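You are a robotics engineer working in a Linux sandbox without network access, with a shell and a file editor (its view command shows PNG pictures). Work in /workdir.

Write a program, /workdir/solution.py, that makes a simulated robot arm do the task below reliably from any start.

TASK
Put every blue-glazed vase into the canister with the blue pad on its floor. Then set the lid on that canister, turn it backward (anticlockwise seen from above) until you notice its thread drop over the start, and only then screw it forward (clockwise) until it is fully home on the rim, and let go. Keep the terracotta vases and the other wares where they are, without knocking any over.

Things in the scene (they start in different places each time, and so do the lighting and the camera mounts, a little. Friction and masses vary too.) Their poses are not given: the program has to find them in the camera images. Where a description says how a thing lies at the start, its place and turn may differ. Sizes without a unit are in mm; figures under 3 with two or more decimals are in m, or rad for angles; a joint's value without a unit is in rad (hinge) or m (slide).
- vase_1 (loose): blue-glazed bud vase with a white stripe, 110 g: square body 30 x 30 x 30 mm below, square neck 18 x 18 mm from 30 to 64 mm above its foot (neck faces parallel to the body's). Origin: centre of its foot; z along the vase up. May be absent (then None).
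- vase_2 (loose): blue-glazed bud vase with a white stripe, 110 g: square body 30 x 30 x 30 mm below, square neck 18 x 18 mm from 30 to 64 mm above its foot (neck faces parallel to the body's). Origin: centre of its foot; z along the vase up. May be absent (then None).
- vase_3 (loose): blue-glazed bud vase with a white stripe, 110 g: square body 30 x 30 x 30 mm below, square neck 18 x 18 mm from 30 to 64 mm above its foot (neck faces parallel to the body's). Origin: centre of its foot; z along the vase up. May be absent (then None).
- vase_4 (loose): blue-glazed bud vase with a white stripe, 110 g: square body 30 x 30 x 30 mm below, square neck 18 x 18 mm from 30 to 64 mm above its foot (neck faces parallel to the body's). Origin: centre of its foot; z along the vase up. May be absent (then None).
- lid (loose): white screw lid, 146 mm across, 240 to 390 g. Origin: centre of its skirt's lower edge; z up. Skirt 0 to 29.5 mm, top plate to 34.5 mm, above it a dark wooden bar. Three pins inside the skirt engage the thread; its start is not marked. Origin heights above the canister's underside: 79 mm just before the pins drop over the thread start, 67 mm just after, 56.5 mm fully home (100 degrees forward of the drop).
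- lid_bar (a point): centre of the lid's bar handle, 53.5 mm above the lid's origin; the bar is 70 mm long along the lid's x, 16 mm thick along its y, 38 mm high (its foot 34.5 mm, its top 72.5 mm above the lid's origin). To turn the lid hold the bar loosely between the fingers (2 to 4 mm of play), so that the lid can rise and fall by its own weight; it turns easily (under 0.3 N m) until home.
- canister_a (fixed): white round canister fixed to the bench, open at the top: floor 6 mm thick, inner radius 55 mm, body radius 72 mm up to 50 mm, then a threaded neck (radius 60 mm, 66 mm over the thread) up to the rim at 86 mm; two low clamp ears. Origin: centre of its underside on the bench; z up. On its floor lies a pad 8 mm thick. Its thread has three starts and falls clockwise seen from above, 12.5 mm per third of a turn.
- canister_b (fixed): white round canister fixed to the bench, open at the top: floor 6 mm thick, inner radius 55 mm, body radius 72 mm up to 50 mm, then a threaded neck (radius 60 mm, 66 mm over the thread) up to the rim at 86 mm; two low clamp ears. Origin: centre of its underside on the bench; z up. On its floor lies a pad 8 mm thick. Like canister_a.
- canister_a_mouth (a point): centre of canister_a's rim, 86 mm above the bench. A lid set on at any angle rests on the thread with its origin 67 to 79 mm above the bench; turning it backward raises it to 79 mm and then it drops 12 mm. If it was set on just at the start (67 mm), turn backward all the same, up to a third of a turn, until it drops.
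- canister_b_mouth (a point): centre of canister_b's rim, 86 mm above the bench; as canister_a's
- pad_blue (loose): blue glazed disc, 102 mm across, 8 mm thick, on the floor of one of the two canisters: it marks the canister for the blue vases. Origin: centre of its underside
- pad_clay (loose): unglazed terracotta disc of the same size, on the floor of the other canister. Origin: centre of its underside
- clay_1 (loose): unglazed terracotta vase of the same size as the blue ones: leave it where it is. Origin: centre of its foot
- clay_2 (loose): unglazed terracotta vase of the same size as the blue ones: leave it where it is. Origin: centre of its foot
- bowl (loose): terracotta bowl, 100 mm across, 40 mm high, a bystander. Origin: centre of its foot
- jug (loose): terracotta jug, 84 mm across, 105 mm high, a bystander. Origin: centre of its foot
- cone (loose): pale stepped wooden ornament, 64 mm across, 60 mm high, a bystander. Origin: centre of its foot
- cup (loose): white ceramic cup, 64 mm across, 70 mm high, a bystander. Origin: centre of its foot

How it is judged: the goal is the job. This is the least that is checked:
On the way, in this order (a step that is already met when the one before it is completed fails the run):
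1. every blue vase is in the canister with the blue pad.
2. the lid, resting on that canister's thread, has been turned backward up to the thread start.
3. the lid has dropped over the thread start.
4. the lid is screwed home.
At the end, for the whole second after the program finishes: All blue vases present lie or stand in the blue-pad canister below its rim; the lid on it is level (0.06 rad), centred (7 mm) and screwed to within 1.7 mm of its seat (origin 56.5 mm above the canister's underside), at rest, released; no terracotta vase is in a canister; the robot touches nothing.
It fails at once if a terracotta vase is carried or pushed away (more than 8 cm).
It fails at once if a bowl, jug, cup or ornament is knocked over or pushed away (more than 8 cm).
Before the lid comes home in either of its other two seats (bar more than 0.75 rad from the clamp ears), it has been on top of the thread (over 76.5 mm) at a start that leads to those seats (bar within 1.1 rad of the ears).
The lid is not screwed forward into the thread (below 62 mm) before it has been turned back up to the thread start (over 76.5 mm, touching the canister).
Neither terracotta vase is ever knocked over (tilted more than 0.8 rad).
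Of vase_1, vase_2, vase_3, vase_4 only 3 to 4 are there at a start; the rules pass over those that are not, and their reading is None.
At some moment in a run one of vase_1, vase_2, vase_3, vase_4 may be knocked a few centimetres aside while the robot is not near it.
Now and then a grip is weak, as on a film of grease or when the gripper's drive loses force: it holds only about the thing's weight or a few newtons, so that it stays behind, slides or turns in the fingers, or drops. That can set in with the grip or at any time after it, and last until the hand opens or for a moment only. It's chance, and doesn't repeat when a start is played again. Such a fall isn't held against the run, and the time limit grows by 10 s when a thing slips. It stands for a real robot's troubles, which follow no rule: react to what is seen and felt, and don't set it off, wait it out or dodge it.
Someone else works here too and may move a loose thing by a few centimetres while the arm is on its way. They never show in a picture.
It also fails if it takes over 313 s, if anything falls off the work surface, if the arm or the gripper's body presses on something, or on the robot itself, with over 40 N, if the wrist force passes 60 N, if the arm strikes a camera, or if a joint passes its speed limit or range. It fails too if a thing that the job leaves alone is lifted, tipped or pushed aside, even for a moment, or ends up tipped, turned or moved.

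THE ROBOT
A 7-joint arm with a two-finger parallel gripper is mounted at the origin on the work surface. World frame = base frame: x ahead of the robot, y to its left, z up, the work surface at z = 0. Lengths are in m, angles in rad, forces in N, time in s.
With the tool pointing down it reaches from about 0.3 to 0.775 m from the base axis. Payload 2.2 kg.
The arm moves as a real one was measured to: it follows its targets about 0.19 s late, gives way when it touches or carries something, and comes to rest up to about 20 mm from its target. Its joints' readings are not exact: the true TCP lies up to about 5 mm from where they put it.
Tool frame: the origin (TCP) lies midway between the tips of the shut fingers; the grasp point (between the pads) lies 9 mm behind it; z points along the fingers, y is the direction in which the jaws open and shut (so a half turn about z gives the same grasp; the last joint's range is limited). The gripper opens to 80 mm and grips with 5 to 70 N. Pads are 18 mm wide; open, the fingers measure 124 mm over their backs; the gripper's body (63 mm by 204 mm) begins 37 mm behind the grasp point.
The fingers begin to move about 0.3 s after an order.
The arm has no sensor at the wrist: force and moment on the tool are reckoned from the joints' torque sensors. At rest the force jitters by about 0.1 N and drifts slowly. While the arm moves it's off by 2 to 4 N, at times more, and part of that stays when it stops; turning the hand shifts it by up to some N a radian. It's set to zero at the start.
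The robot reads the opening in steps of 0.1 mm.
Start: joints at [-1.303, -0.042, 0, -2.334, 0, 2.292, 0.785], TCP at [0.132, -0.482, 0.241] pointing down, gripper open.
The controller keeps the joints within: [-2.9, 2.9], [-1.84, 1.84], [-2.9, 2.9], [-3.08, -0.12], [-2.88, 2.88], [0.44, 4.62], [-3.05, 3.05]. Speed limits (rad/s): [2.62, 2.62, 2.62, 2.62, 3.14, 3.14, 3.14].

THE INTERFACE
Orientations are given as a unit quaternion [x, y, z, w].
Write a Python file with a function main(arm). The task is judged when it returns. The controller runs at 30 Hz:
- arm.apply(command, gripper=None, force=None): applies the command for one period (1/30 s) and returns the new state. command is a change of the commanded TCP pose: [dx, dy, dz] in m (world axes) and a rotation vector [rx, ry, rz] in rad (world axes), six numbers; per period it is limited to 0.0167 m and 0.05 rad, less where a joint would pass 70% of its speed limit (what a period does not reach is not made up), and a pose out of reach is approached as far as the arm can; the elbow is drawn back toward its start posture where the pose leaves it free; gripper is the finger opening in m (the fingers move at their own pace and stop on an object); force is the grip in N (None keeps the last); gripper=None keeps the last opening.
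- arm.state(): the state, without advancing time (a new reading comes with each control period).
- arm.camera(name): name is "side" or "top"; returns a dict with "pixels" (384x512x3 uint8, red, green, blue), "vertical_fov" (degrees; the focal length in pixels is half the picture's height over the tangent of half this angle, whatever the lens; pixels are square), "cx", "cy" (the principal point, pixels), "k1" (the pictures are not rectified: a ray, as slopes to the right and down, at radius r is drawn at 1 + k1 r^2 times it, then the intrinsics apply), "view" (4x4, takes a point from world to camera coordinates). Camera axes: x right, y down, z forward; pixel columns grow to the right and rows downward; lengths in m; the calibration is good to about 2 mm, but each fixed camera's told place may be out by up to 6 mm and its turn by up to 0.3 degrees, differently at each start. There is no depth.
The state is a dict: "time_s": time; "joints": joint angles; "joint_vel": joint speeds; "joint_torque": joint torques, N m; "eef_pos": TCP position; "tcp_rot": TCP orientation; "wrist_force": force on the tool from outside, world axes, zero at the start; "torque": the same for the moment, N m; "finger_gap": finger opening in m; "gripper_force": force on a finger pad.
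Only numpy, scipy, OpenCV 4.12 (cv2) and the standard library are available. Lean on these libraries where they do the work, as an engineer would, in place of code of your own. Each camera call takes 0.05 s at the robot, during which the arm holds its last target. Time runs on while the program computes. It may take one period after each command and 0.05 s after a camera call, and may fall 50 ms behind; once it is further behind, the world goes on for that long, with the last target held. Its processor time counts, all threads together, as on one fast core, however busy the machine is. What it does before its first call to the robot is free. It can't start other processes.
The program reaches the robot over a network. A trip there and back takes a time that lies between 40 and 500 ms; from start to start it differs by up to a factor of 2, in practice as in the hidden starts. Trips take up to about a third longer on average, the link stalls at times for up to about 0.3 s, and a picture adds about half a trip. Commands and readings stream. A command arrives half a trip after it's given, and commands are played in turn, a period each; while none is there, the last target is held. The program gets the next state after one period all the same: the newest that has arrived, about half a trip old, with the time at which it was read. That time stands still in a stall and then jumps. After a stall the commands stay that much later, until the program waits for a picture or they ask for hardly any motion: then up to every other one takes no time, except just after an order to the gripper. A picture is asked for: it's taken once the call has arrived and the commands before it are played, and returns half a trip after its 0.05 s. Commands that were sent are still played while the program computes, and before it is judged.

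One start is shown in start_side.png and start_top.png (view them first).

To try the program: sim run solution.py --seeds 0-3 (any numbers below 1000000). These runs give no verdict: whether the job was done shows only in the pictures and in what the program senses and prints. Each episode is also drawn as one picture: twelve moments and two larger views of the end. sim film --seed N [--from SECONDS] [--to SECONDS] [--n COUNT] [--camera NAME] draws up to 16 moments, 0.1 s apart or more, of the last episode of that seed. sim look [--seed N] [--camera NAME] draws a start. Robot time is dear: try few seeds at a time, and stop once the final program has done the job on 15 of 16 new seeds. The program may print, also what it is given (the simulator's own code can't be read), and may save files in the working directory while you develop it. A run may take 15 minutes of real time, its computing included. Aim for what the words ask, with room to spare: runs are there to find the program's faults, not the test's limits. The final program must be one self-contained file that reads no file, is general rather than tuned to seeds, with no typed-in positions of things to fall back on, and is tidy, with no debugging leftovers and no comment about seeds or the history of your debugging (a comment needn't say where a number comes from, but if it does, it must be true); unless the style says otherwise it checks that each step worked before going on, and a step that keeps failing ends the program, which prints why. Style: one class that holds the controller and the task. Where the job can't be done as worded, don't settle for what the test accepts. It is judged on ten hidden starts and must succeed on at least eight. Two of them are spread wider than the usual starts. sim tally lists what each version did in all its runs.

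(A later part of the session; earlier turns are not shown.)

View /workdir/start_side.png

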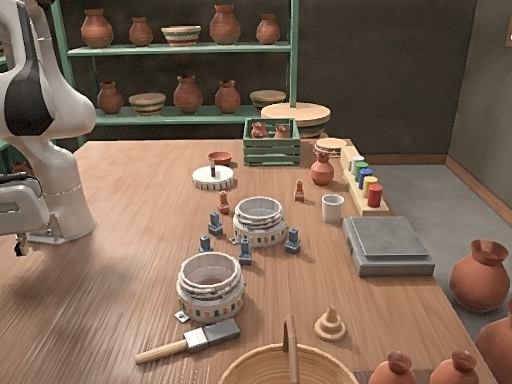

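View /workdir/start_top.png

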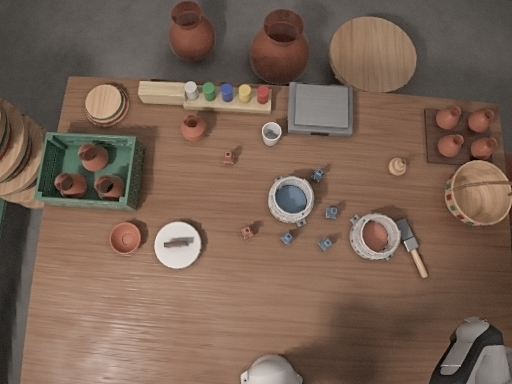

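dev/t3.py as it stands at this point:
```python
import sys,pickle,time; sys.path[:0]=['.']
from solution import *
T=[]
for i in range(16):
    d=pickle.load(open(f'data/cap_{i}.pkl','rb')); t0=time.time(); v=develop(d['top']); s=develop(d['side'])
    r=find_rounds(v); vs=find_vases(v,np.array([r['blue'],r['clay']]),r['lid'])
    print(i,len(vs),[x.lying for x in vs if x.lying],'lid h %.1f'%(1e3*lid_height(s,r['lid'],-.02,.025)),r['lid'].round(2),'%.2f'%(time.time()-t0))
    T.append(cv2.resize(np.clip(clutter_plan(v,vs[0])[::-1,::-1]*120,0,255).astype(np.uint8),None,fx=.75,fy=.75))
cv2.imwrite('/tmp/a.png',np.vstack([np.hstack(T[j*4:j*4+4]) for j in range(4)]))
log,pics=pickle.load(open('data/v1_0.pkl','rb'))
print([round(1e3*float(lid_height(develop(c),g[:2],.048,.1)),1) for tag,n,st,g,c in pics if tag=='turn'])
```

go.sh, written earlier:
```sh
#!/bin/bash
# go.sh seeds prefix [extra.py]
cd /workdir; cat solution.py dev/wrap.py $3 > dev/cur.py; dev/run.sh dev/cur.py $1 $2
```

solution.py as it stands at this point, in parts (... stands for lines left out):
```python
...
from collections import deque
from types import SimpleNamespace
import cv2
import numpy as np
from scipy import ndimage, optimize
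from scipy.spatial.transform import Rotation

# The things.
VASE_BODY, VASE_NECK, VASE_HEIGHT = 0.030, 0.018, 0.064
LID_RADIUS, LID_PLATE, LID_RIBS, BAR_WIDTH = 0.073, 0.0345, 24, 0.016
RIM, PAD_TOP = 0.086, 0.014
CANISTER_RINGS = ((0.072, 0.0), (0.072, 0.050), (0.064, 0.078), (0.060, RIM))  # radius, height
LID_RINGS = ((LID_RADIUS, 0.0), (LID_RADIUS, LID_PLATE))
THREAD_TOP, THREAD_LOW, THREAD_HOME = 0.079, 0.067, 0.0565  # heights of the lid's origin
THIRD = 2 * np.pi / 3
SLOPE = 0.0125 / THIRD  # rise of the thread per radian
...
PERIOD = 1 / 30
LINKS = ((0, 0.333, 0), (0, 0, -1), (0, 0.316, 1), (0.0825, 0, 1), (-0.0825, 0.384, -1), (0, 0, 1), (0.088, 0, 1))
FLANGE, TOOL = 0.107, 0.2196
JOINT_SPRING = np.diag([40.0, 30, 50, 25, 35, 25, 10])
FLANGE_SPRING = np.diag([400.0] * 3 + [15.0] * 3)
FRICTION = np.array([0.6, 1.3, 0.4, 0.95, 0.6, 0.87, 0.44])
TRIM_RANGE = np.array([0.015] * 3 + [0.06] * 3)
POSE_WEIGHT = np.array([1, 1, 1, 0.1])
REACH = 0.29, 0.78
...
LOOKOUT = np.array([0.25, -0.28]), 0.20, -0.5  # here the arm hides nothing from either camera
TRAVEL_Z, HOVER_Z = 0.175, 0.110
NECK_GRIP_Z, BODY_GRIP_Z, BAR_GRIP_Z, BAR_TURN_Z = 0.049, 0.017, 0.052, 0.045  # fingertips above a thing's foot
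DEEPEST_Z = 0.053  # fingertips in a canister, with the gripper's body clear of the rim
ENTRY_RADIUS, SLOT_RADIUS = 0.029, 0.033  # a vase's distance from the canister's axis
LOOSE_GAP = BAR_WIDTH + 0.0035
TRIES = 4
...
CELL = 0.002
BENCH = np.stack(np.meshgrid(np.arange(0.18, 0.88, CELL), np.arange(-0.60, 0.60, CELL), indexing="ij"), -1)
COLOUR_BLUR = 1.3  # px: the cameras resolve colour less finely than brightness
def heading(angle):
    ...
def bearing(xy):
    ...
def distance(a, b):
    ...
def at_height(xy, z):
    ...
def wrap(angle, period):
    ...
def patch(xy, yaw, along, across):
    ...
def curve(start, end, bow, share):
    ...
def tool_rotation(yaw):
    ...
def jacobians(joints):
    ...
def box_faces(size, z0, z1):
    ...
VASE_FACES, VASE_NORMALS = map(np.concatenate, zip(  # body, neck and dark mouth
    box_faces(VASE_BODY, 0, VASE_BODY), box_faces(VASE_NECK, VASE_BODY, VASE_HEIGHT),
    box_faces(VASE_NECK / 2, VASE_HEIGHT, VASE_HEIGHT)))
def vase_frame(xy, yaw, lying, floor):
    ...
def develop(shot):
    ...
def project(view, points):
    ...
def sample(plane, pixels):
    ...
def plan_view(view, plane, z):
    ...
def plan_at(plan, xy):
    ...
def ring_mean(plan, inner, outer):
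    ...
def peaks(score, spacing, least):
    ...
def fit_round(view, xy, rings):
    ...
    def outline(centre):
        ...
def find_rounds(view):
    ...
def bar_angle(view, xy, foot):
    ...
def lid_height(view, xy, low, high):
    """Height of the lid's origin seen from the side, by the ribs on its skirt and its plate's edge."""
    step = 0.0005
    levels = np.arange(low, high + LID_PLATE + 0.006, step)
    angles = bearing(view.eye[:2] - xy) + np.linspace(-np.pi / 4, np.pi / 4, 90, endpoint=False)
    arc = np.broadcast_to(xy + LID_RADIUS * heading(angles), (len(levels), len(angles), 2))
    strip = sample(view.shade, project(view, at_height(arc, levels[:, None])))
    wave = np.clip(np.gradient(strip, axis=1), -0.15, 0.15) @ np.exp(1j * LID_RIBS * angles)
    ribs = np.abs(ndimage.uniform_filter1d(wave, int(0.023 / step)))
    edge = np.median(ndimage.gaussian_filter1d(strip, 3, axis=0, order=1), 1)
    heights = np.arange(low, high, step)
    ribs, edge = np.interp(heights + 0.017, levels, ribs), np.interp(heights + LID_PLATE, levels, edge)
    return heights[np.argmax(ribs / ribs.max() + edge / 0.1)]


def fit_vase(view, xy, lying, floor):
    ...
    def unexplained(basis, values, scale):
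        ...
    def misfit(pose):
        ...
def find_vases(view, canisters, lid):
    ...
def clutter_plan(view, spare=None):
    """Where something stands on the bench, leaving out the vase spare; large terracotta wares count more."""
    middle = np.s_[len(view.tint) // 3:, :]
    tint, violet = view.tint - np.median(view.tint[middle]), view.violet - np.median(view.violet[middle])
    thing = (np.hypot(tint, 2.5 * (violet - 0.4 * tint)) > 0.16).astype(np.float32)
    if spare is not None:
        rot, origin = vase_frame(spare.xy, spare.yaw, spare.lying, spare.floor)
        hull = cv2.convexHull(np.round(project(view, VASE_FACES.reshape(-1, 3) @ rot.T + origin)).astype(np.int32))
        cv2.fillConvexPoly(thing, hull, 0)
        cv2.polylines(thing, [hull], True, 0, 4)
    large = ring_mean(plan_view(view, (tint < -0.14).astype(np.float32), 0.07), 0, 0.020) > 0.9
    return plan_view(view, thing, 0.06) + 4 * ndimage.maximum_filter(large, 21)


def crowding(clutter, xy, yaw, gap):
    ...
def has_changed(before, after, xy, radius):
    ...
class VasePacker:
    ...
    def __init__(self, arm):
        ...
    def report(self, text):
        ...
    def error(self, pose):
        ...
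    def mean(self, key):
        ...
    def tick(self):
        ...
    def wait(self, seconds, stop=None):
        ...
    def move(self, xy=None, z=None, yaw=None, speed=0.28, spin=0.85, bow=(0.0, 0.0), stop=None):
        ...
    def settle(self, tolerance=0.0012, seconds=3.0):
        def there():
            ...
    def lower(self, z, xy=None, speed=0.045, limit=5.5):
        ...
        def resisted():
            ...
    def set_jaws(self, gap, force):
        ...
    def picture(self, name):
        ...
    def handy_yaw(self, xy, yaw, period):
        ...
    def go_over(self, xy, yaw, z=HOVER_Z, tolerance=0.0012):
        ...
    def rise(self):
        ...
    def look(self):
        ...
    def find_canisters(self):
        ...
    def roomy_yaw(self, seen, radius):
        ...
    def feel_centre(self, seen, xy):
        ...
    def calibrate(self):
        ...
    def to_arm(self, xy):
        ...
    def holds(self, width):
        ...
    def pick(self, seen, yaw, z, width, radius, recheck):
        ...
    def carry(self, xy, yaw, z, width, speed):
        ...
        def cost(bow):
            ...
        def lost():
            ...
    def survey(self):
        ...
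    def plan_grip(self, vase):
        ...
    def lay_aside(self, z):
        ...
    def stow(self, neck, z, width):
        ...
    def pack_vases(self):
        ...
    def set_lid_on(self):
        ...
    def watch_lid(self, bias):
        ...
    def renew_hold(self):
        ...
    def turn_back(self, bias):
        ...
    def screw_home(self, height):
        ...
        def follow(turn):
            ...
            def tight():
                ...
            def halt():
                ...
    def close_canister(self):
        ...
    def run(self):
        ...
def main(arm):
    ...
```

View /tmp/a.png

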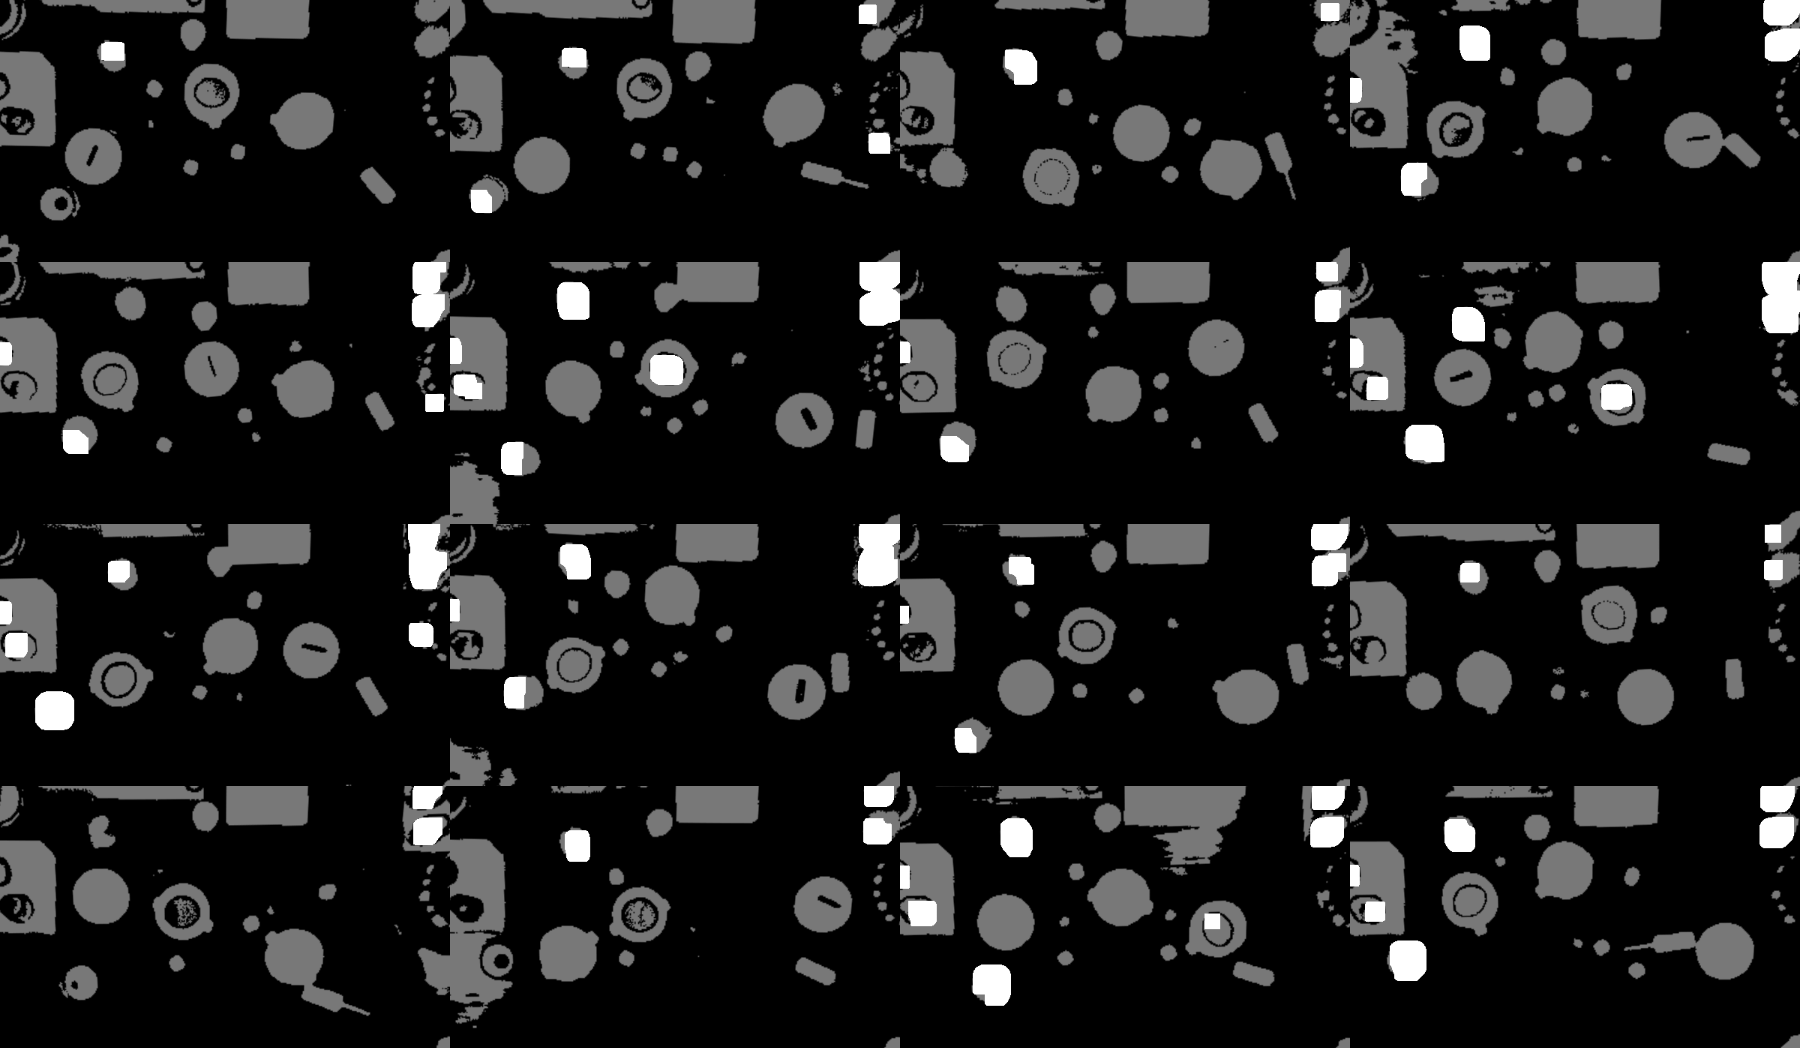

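```bash
cd /workdir; cat > dev/t4.py <<'E'
import sys,pickle,time; sys.path[:0]=['.']
from solution import *
log,pics=pickle.load(open('data/v1_0.pkl','rb'))
for tag,n,st,g,c in [p for p in pics if p[0]=='turn'][:8:2]:
    v=develop(c); a=bearing(v.eye[:2]-g[:2])+np.linspace(-.9,.9,180)
    s=sample(v.shade,project(v,at_height(g[:2]+.073*heading(a),.09))); s-=s.mean(); k=np.arange(10,45,.5)
    print(k[np.argmax(np.abs(np.exp(1j*k[:,None]*a)@s))])
T=[]
for i in (0,4,6,8,10,12,13,14,15):
    v=develop(pickle.load(open(f'data/cap_{i}.pkl','rb'))['top'])
    red=v.violet-v.tint; m=np.s_[128:,:]
    h=red-np.median(red[m])/np.median(v.tint[m])*v.tint
    T.append(np.clip(128+h[90:310,110:440]*900,0,255).astype(np.uint8)); print(np.median(red[m]),np.median(v.tint[m]))
cv2.imwrite('/tmp/a.png',cv2.resize(np.vstack([np.hstack(T[j*3:j*3+3]) for j in range(3)]),None,fx=1.7,fy=1.7))
E
python3 dev/t4.py
```

View /tmp/a.png

```text
20.0
20.0
20.0
20.0
0.28219822 -0.45937198
0.26150572 -0.43148923
0.25984475 -0.44878817
0.24325591 -0.41230413
0.2689743 -0.43226293
0.27884826 -0.45477957
0.24454421 -0.4039443
0.25087178 -0.4112872
0.26202768 -0.42905635
```

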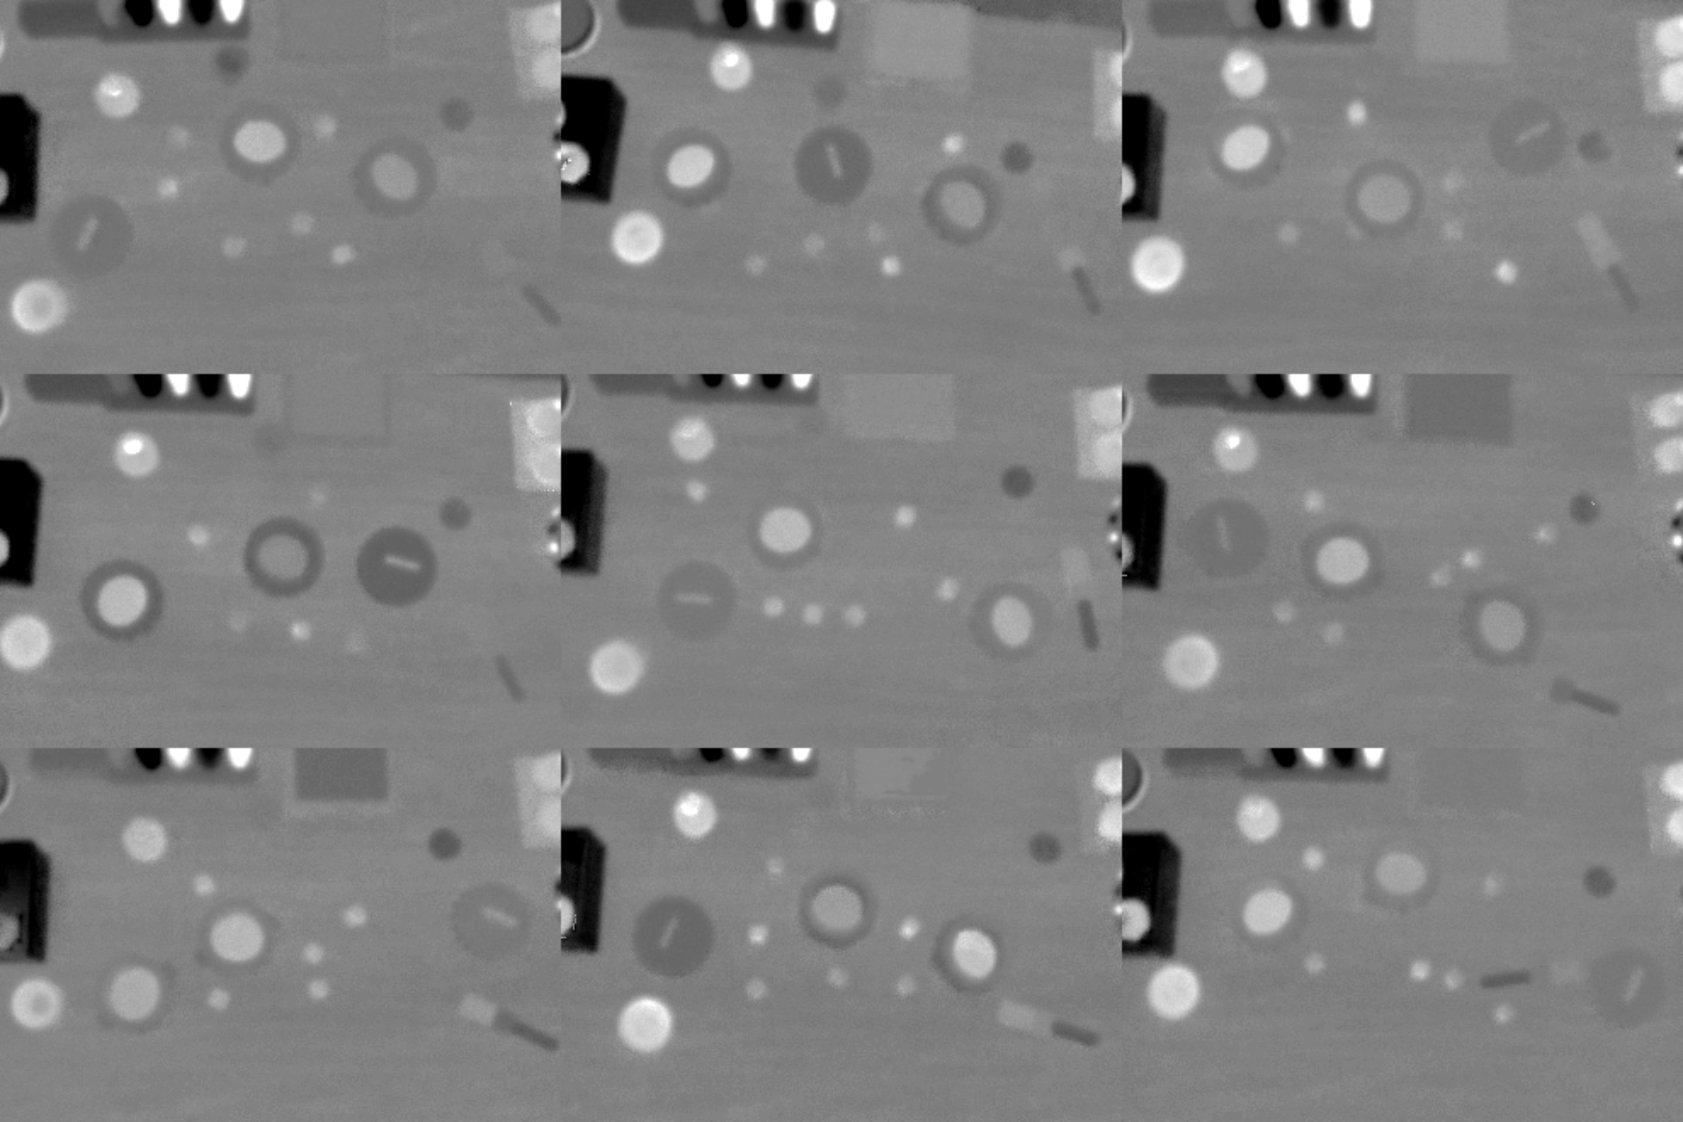

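```bash
cd /workdir; python3 - <<'E'
s=open('solution.py').read()
s=s.replace("0.073, 0.0345, 24, 0.016","0.073, 0.0345, 20, 0.016")
a=s.index("    middle = np.s_[len(view.tint) // 3:, :]"); b=s.index("    if spare is not None:")
s=s[:a]+'''    tint, violet = (np.median(plan_view(view, plane, 0)) for plane in (view.tint, view.violet))
    redness = cv2.GaussianBlur(view.violet - violet / tint * view.tint, (0, 0), 0.7)  # the hue's step from the bench's
    thing = ((np.abs(redness) > 0.02) | (view.tint > 0.45 * tint)).astype(np.float32)
'''+s[b:]
s=s.replace("(tint < -0.14).astype","(redness > 0.04).astype")
s=s.replace("np.linspace(-np.pi / 4, np.pi / 4, 90, endpoint=False)","np.linspace(-3, 3, 90, endpoint=False) * 2 * np.pi / LID_RIBS")
open('solution.py','w').write(s)
E
OMP_NUM_THREADS=1 python3 dev/t3.py; time dev/go.sh 1-4 a
```

View /tmp/a.png

```text
0 4 [] lid h -1.5 [0.47 0.36] 0.64
1 4 [] lid h -11.0 [0.44 0.36] 0.68
2 4 [] lid h 1.0 [ 0.53 -0.05] 0.60
3 4 [] lid h 3.0 [ 0.51 -0.33] 0.60
4 3 [] lid h -2.0 [0.6  0.03] 0.59
5 4 [] lid h 0.5 [ 0.46 -0.36] 0.61
6 3 [] lid h 5.5 [ 0.66 -0.25] 0.53
7 4 [] lid h -0.5 [0.58 0.3 ] 0.62
8 3 [] lid h -5.0 [ 0.55 -0.24] 0.52
9 4 [] lid h -5.0 [ 0.43 -0.34] 0.60
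10 4 [] lid h 8.0 [0.45 0.27] 0.62
11 3 [] lid h 2.5 [ 0.42 -0.2 ] 0.56
12 4 [] lid h -1.0 [0.59 0.34] 0.59
13 3 [] lid h -20.0 [ 0.57 -0.41] 0.53
14 4 [] lid h -9.0 [0.52 0.32] 0.58
15 4 [] lid h -5.0 [ 0.44 -0.41] 0.57
[78.0, 77.5, 78.0, 67.0, 68.5, 69.0, 70.5, 71.5, 72.5, 72.0, 73.5, 74.5, 75.0, 76.5, 77.5, 67.0, 67.5, 67.5, 67.5, 67.0, 66.0, 65.0, 63.5, 62.5, 62.0, 60.5, 59.5, 59.0, 58.0, 57.5, 57.0, 56.5, 56.5, 56.0, 56.0]
seed 1: ran (224.27 s, 6.47 s of it while the program computed)
  peaks (forces smoothed over 0.04 s; joint_speed as a share of its limit): {'wrist_N': 17.85, 'joint_speed': 0.44}; upsets: ['vase_3 knocked at 41.4 s']
  printed:
      36.0 s  canisters felt [[5.0, -13.2], [3.8, -10.4]] mm from where they are seen
      40.8 s  4 blue vases
      46.1 s  it seems to have moved since the last look
      71.3 s  a vase is in the canister
      96.4 s  a vase is in the canister
     120.1 s  a vase is in the canister
     138.8 s  the grip failed (opening 8.3 mm)
     168.4 s  a vase is in the canister
     172.1 s  no blue vase is left outside
     193.9 s  the lid rests 76.6 mm high, bias -6.0
     196.8 s  h 77.0
     197.9 s  h 77.5
     199.0 s  h 78.0
     200.1 s  h 78.0
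     201.3 s  h 82.0
     202.7 s  h 69.0
     203.1 s  the lid climbed 5.0 mm and dropped 13.0 mm
     215.0 s  the lid is tight after 159 degrees of the hand
     216.7 s  home 59.5
     222.7 s  done
seed 2: ran (184.68 s, 4.09 s of it while the program computed)
  peaks (forces smoothed over 0.04 s; joint_speed as a share of its limit): {'wrist_N': 22.65, 'joint_speed': 0.44}; upsets: ['vase_1 was moved 19 mm at 3.1 s', 'vase_4 knocked at 55.1 s']
  printed:
      37.6 s  canisters felt [[-7.2, 0.5], [-6.2, -1.2]] mm from where they are seen
      43.1 s  4 blue vases
      67.9 s  a vase is in the canister
      90.2 s  a vase is in the canister
     114.1 s  a vase is in the canister
     137.8 s  a vase is in the canister
     140.9 s  no blue vase is left outside
     158.8 s  the lid rests 78.1 mm high, bias -1.5
     161.8 s  h 76.5
     163.0 s  h 78.5
     164.0 s  h 76.5
     165.1 s  h 76.0
     166.2 s  h 67.0
     166.6 s  the lid climbed 0.5 mm and dropped 9.5 mm
     167.7 s  h 64.5
     168.7 s  h 64.5
     169.8 s  h 63.5
     170.8 s  h 66.0
     171.9 s  h 63.0
     172.9 s  h 68.0
     174.0 s  h 66.0
     175.0 s  h 62.0
     175.5 s  the lid climbed 5.0 mm and dropped 6.0 mm
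     179.0 s  the lid is tight after 42 degrees of the hand
     180.4 s  home 62.0
     183.2 s  done
seed 3: ran (189.97 s, 3.97 s of it while the program computed)
  peaks (forces smoothed over 0.04 s; joint_speed as a share of its limit): {'wrist_N': 20.53, 'joint_speed': 0.37}; upsets: ['vase_1 was moved 25 mm at 3.5 s', 'vase_4 knocked at 34.5 s']
  printed:
      31.8 s  canisters felt [[-2.7, 4.0], [-2.7, 0.0]] mm from where they are seen
      35.9 s  4 blue vases
      56.9 s  a vase is in the canister
      82.5 s  a vase is in the canister
     107.2 s  a vase is in the canister
     130.3 s  a vase is in the canister
     135.9 s  no blue vase is left outside
     155.5 s  the lid rests 70.9 mm high, bias -6.5
     158.5 s  h 71.0
     159.6 s  h 71.5
     160.7 s  h 72.5
     162.0 s  h 73.0
     163.1 s  h 74.0
     164.3 s  h 75.0
     165.6 s  h 76.5
     166.7 s  h 77.0
     167.7 s  h 79.0
     168.8 s  h 79.0
     169.9 s  h 80.5
     171.1 s  h 70.5
     171.6 s  the lid climbed 9.5 mm and dropped 10.3 mm
     183.3 s  the lid is tight after 157 degrees of the hand
     184.3 s  home 59.0
     188.4 s  done
seed 4: ran (178.43 s, 3.2 s of it while the program computed)
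  peaks (forces smoothed over 0.04 s; joint_speed as a share of its limit): {'wrist_N': 14.16, 'joint_speed': 0.31}
  printed:
      38.0 s  canisters felt [[5.3, -0.5], [3.0, -1.0]] mm from where they are seen
      42.2 s  3 blue vases
      62.3 s  a vase is in the canister
      89.0 s  a vase is in the canister
     113.5 s  a vase is in the canister
     118.5 s  no blue vase is left outside
     137.6 s  the lid rests 75.0 mm high, bias -3.5
     140.8 s  h 74.5
     141.9 s  h 74.5
     143.0 s  h 75.5
     144.0 s  h 76.0
     145.1 s  h 77.0
     146.2 s  h 78.0
     147.5 s  h 77.5
     148.6 s  h 74.0
     149.6 s  h 70.5
     151.1 s  h 72.5
     152.2 s  h 73.0
     153.2 s  h 77.0
     154.3 s  h 84.5
     155.3 s  h 85.0
     156.4 s  h 89.5
     157.4 s  h 85.0
     158.5 s  h 84.0
     159.6 s  h 86.5
     160.7 s  h 92.5
     161.7 s  h 92.5
     162.8 s  h 91.0
     163.8 s  h 92.5
     164.8 s  h 86.5
     166.0 s  h 84.5
     166.4 s  the lid climbed 21.0 mm and dropped 8.0 mm
     171.4 s  the lid is tight after 85 degrees of the hand
     172.8 s  home 78.5
     176.9 s  done
seed 1 drawn, picture: /workdir/pics/film_25_1.png
seed 2 drawn, picture: /workdir/pics/film_25_2.png
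seed 3 drawn, picture: /workdir/pics/film_25_3.png
seed 4 drawn, picture: /workdir/pics/film_25_4.png
4 run

real	2m32.769s
user	0m0.046s
sys	0m0.010s
```

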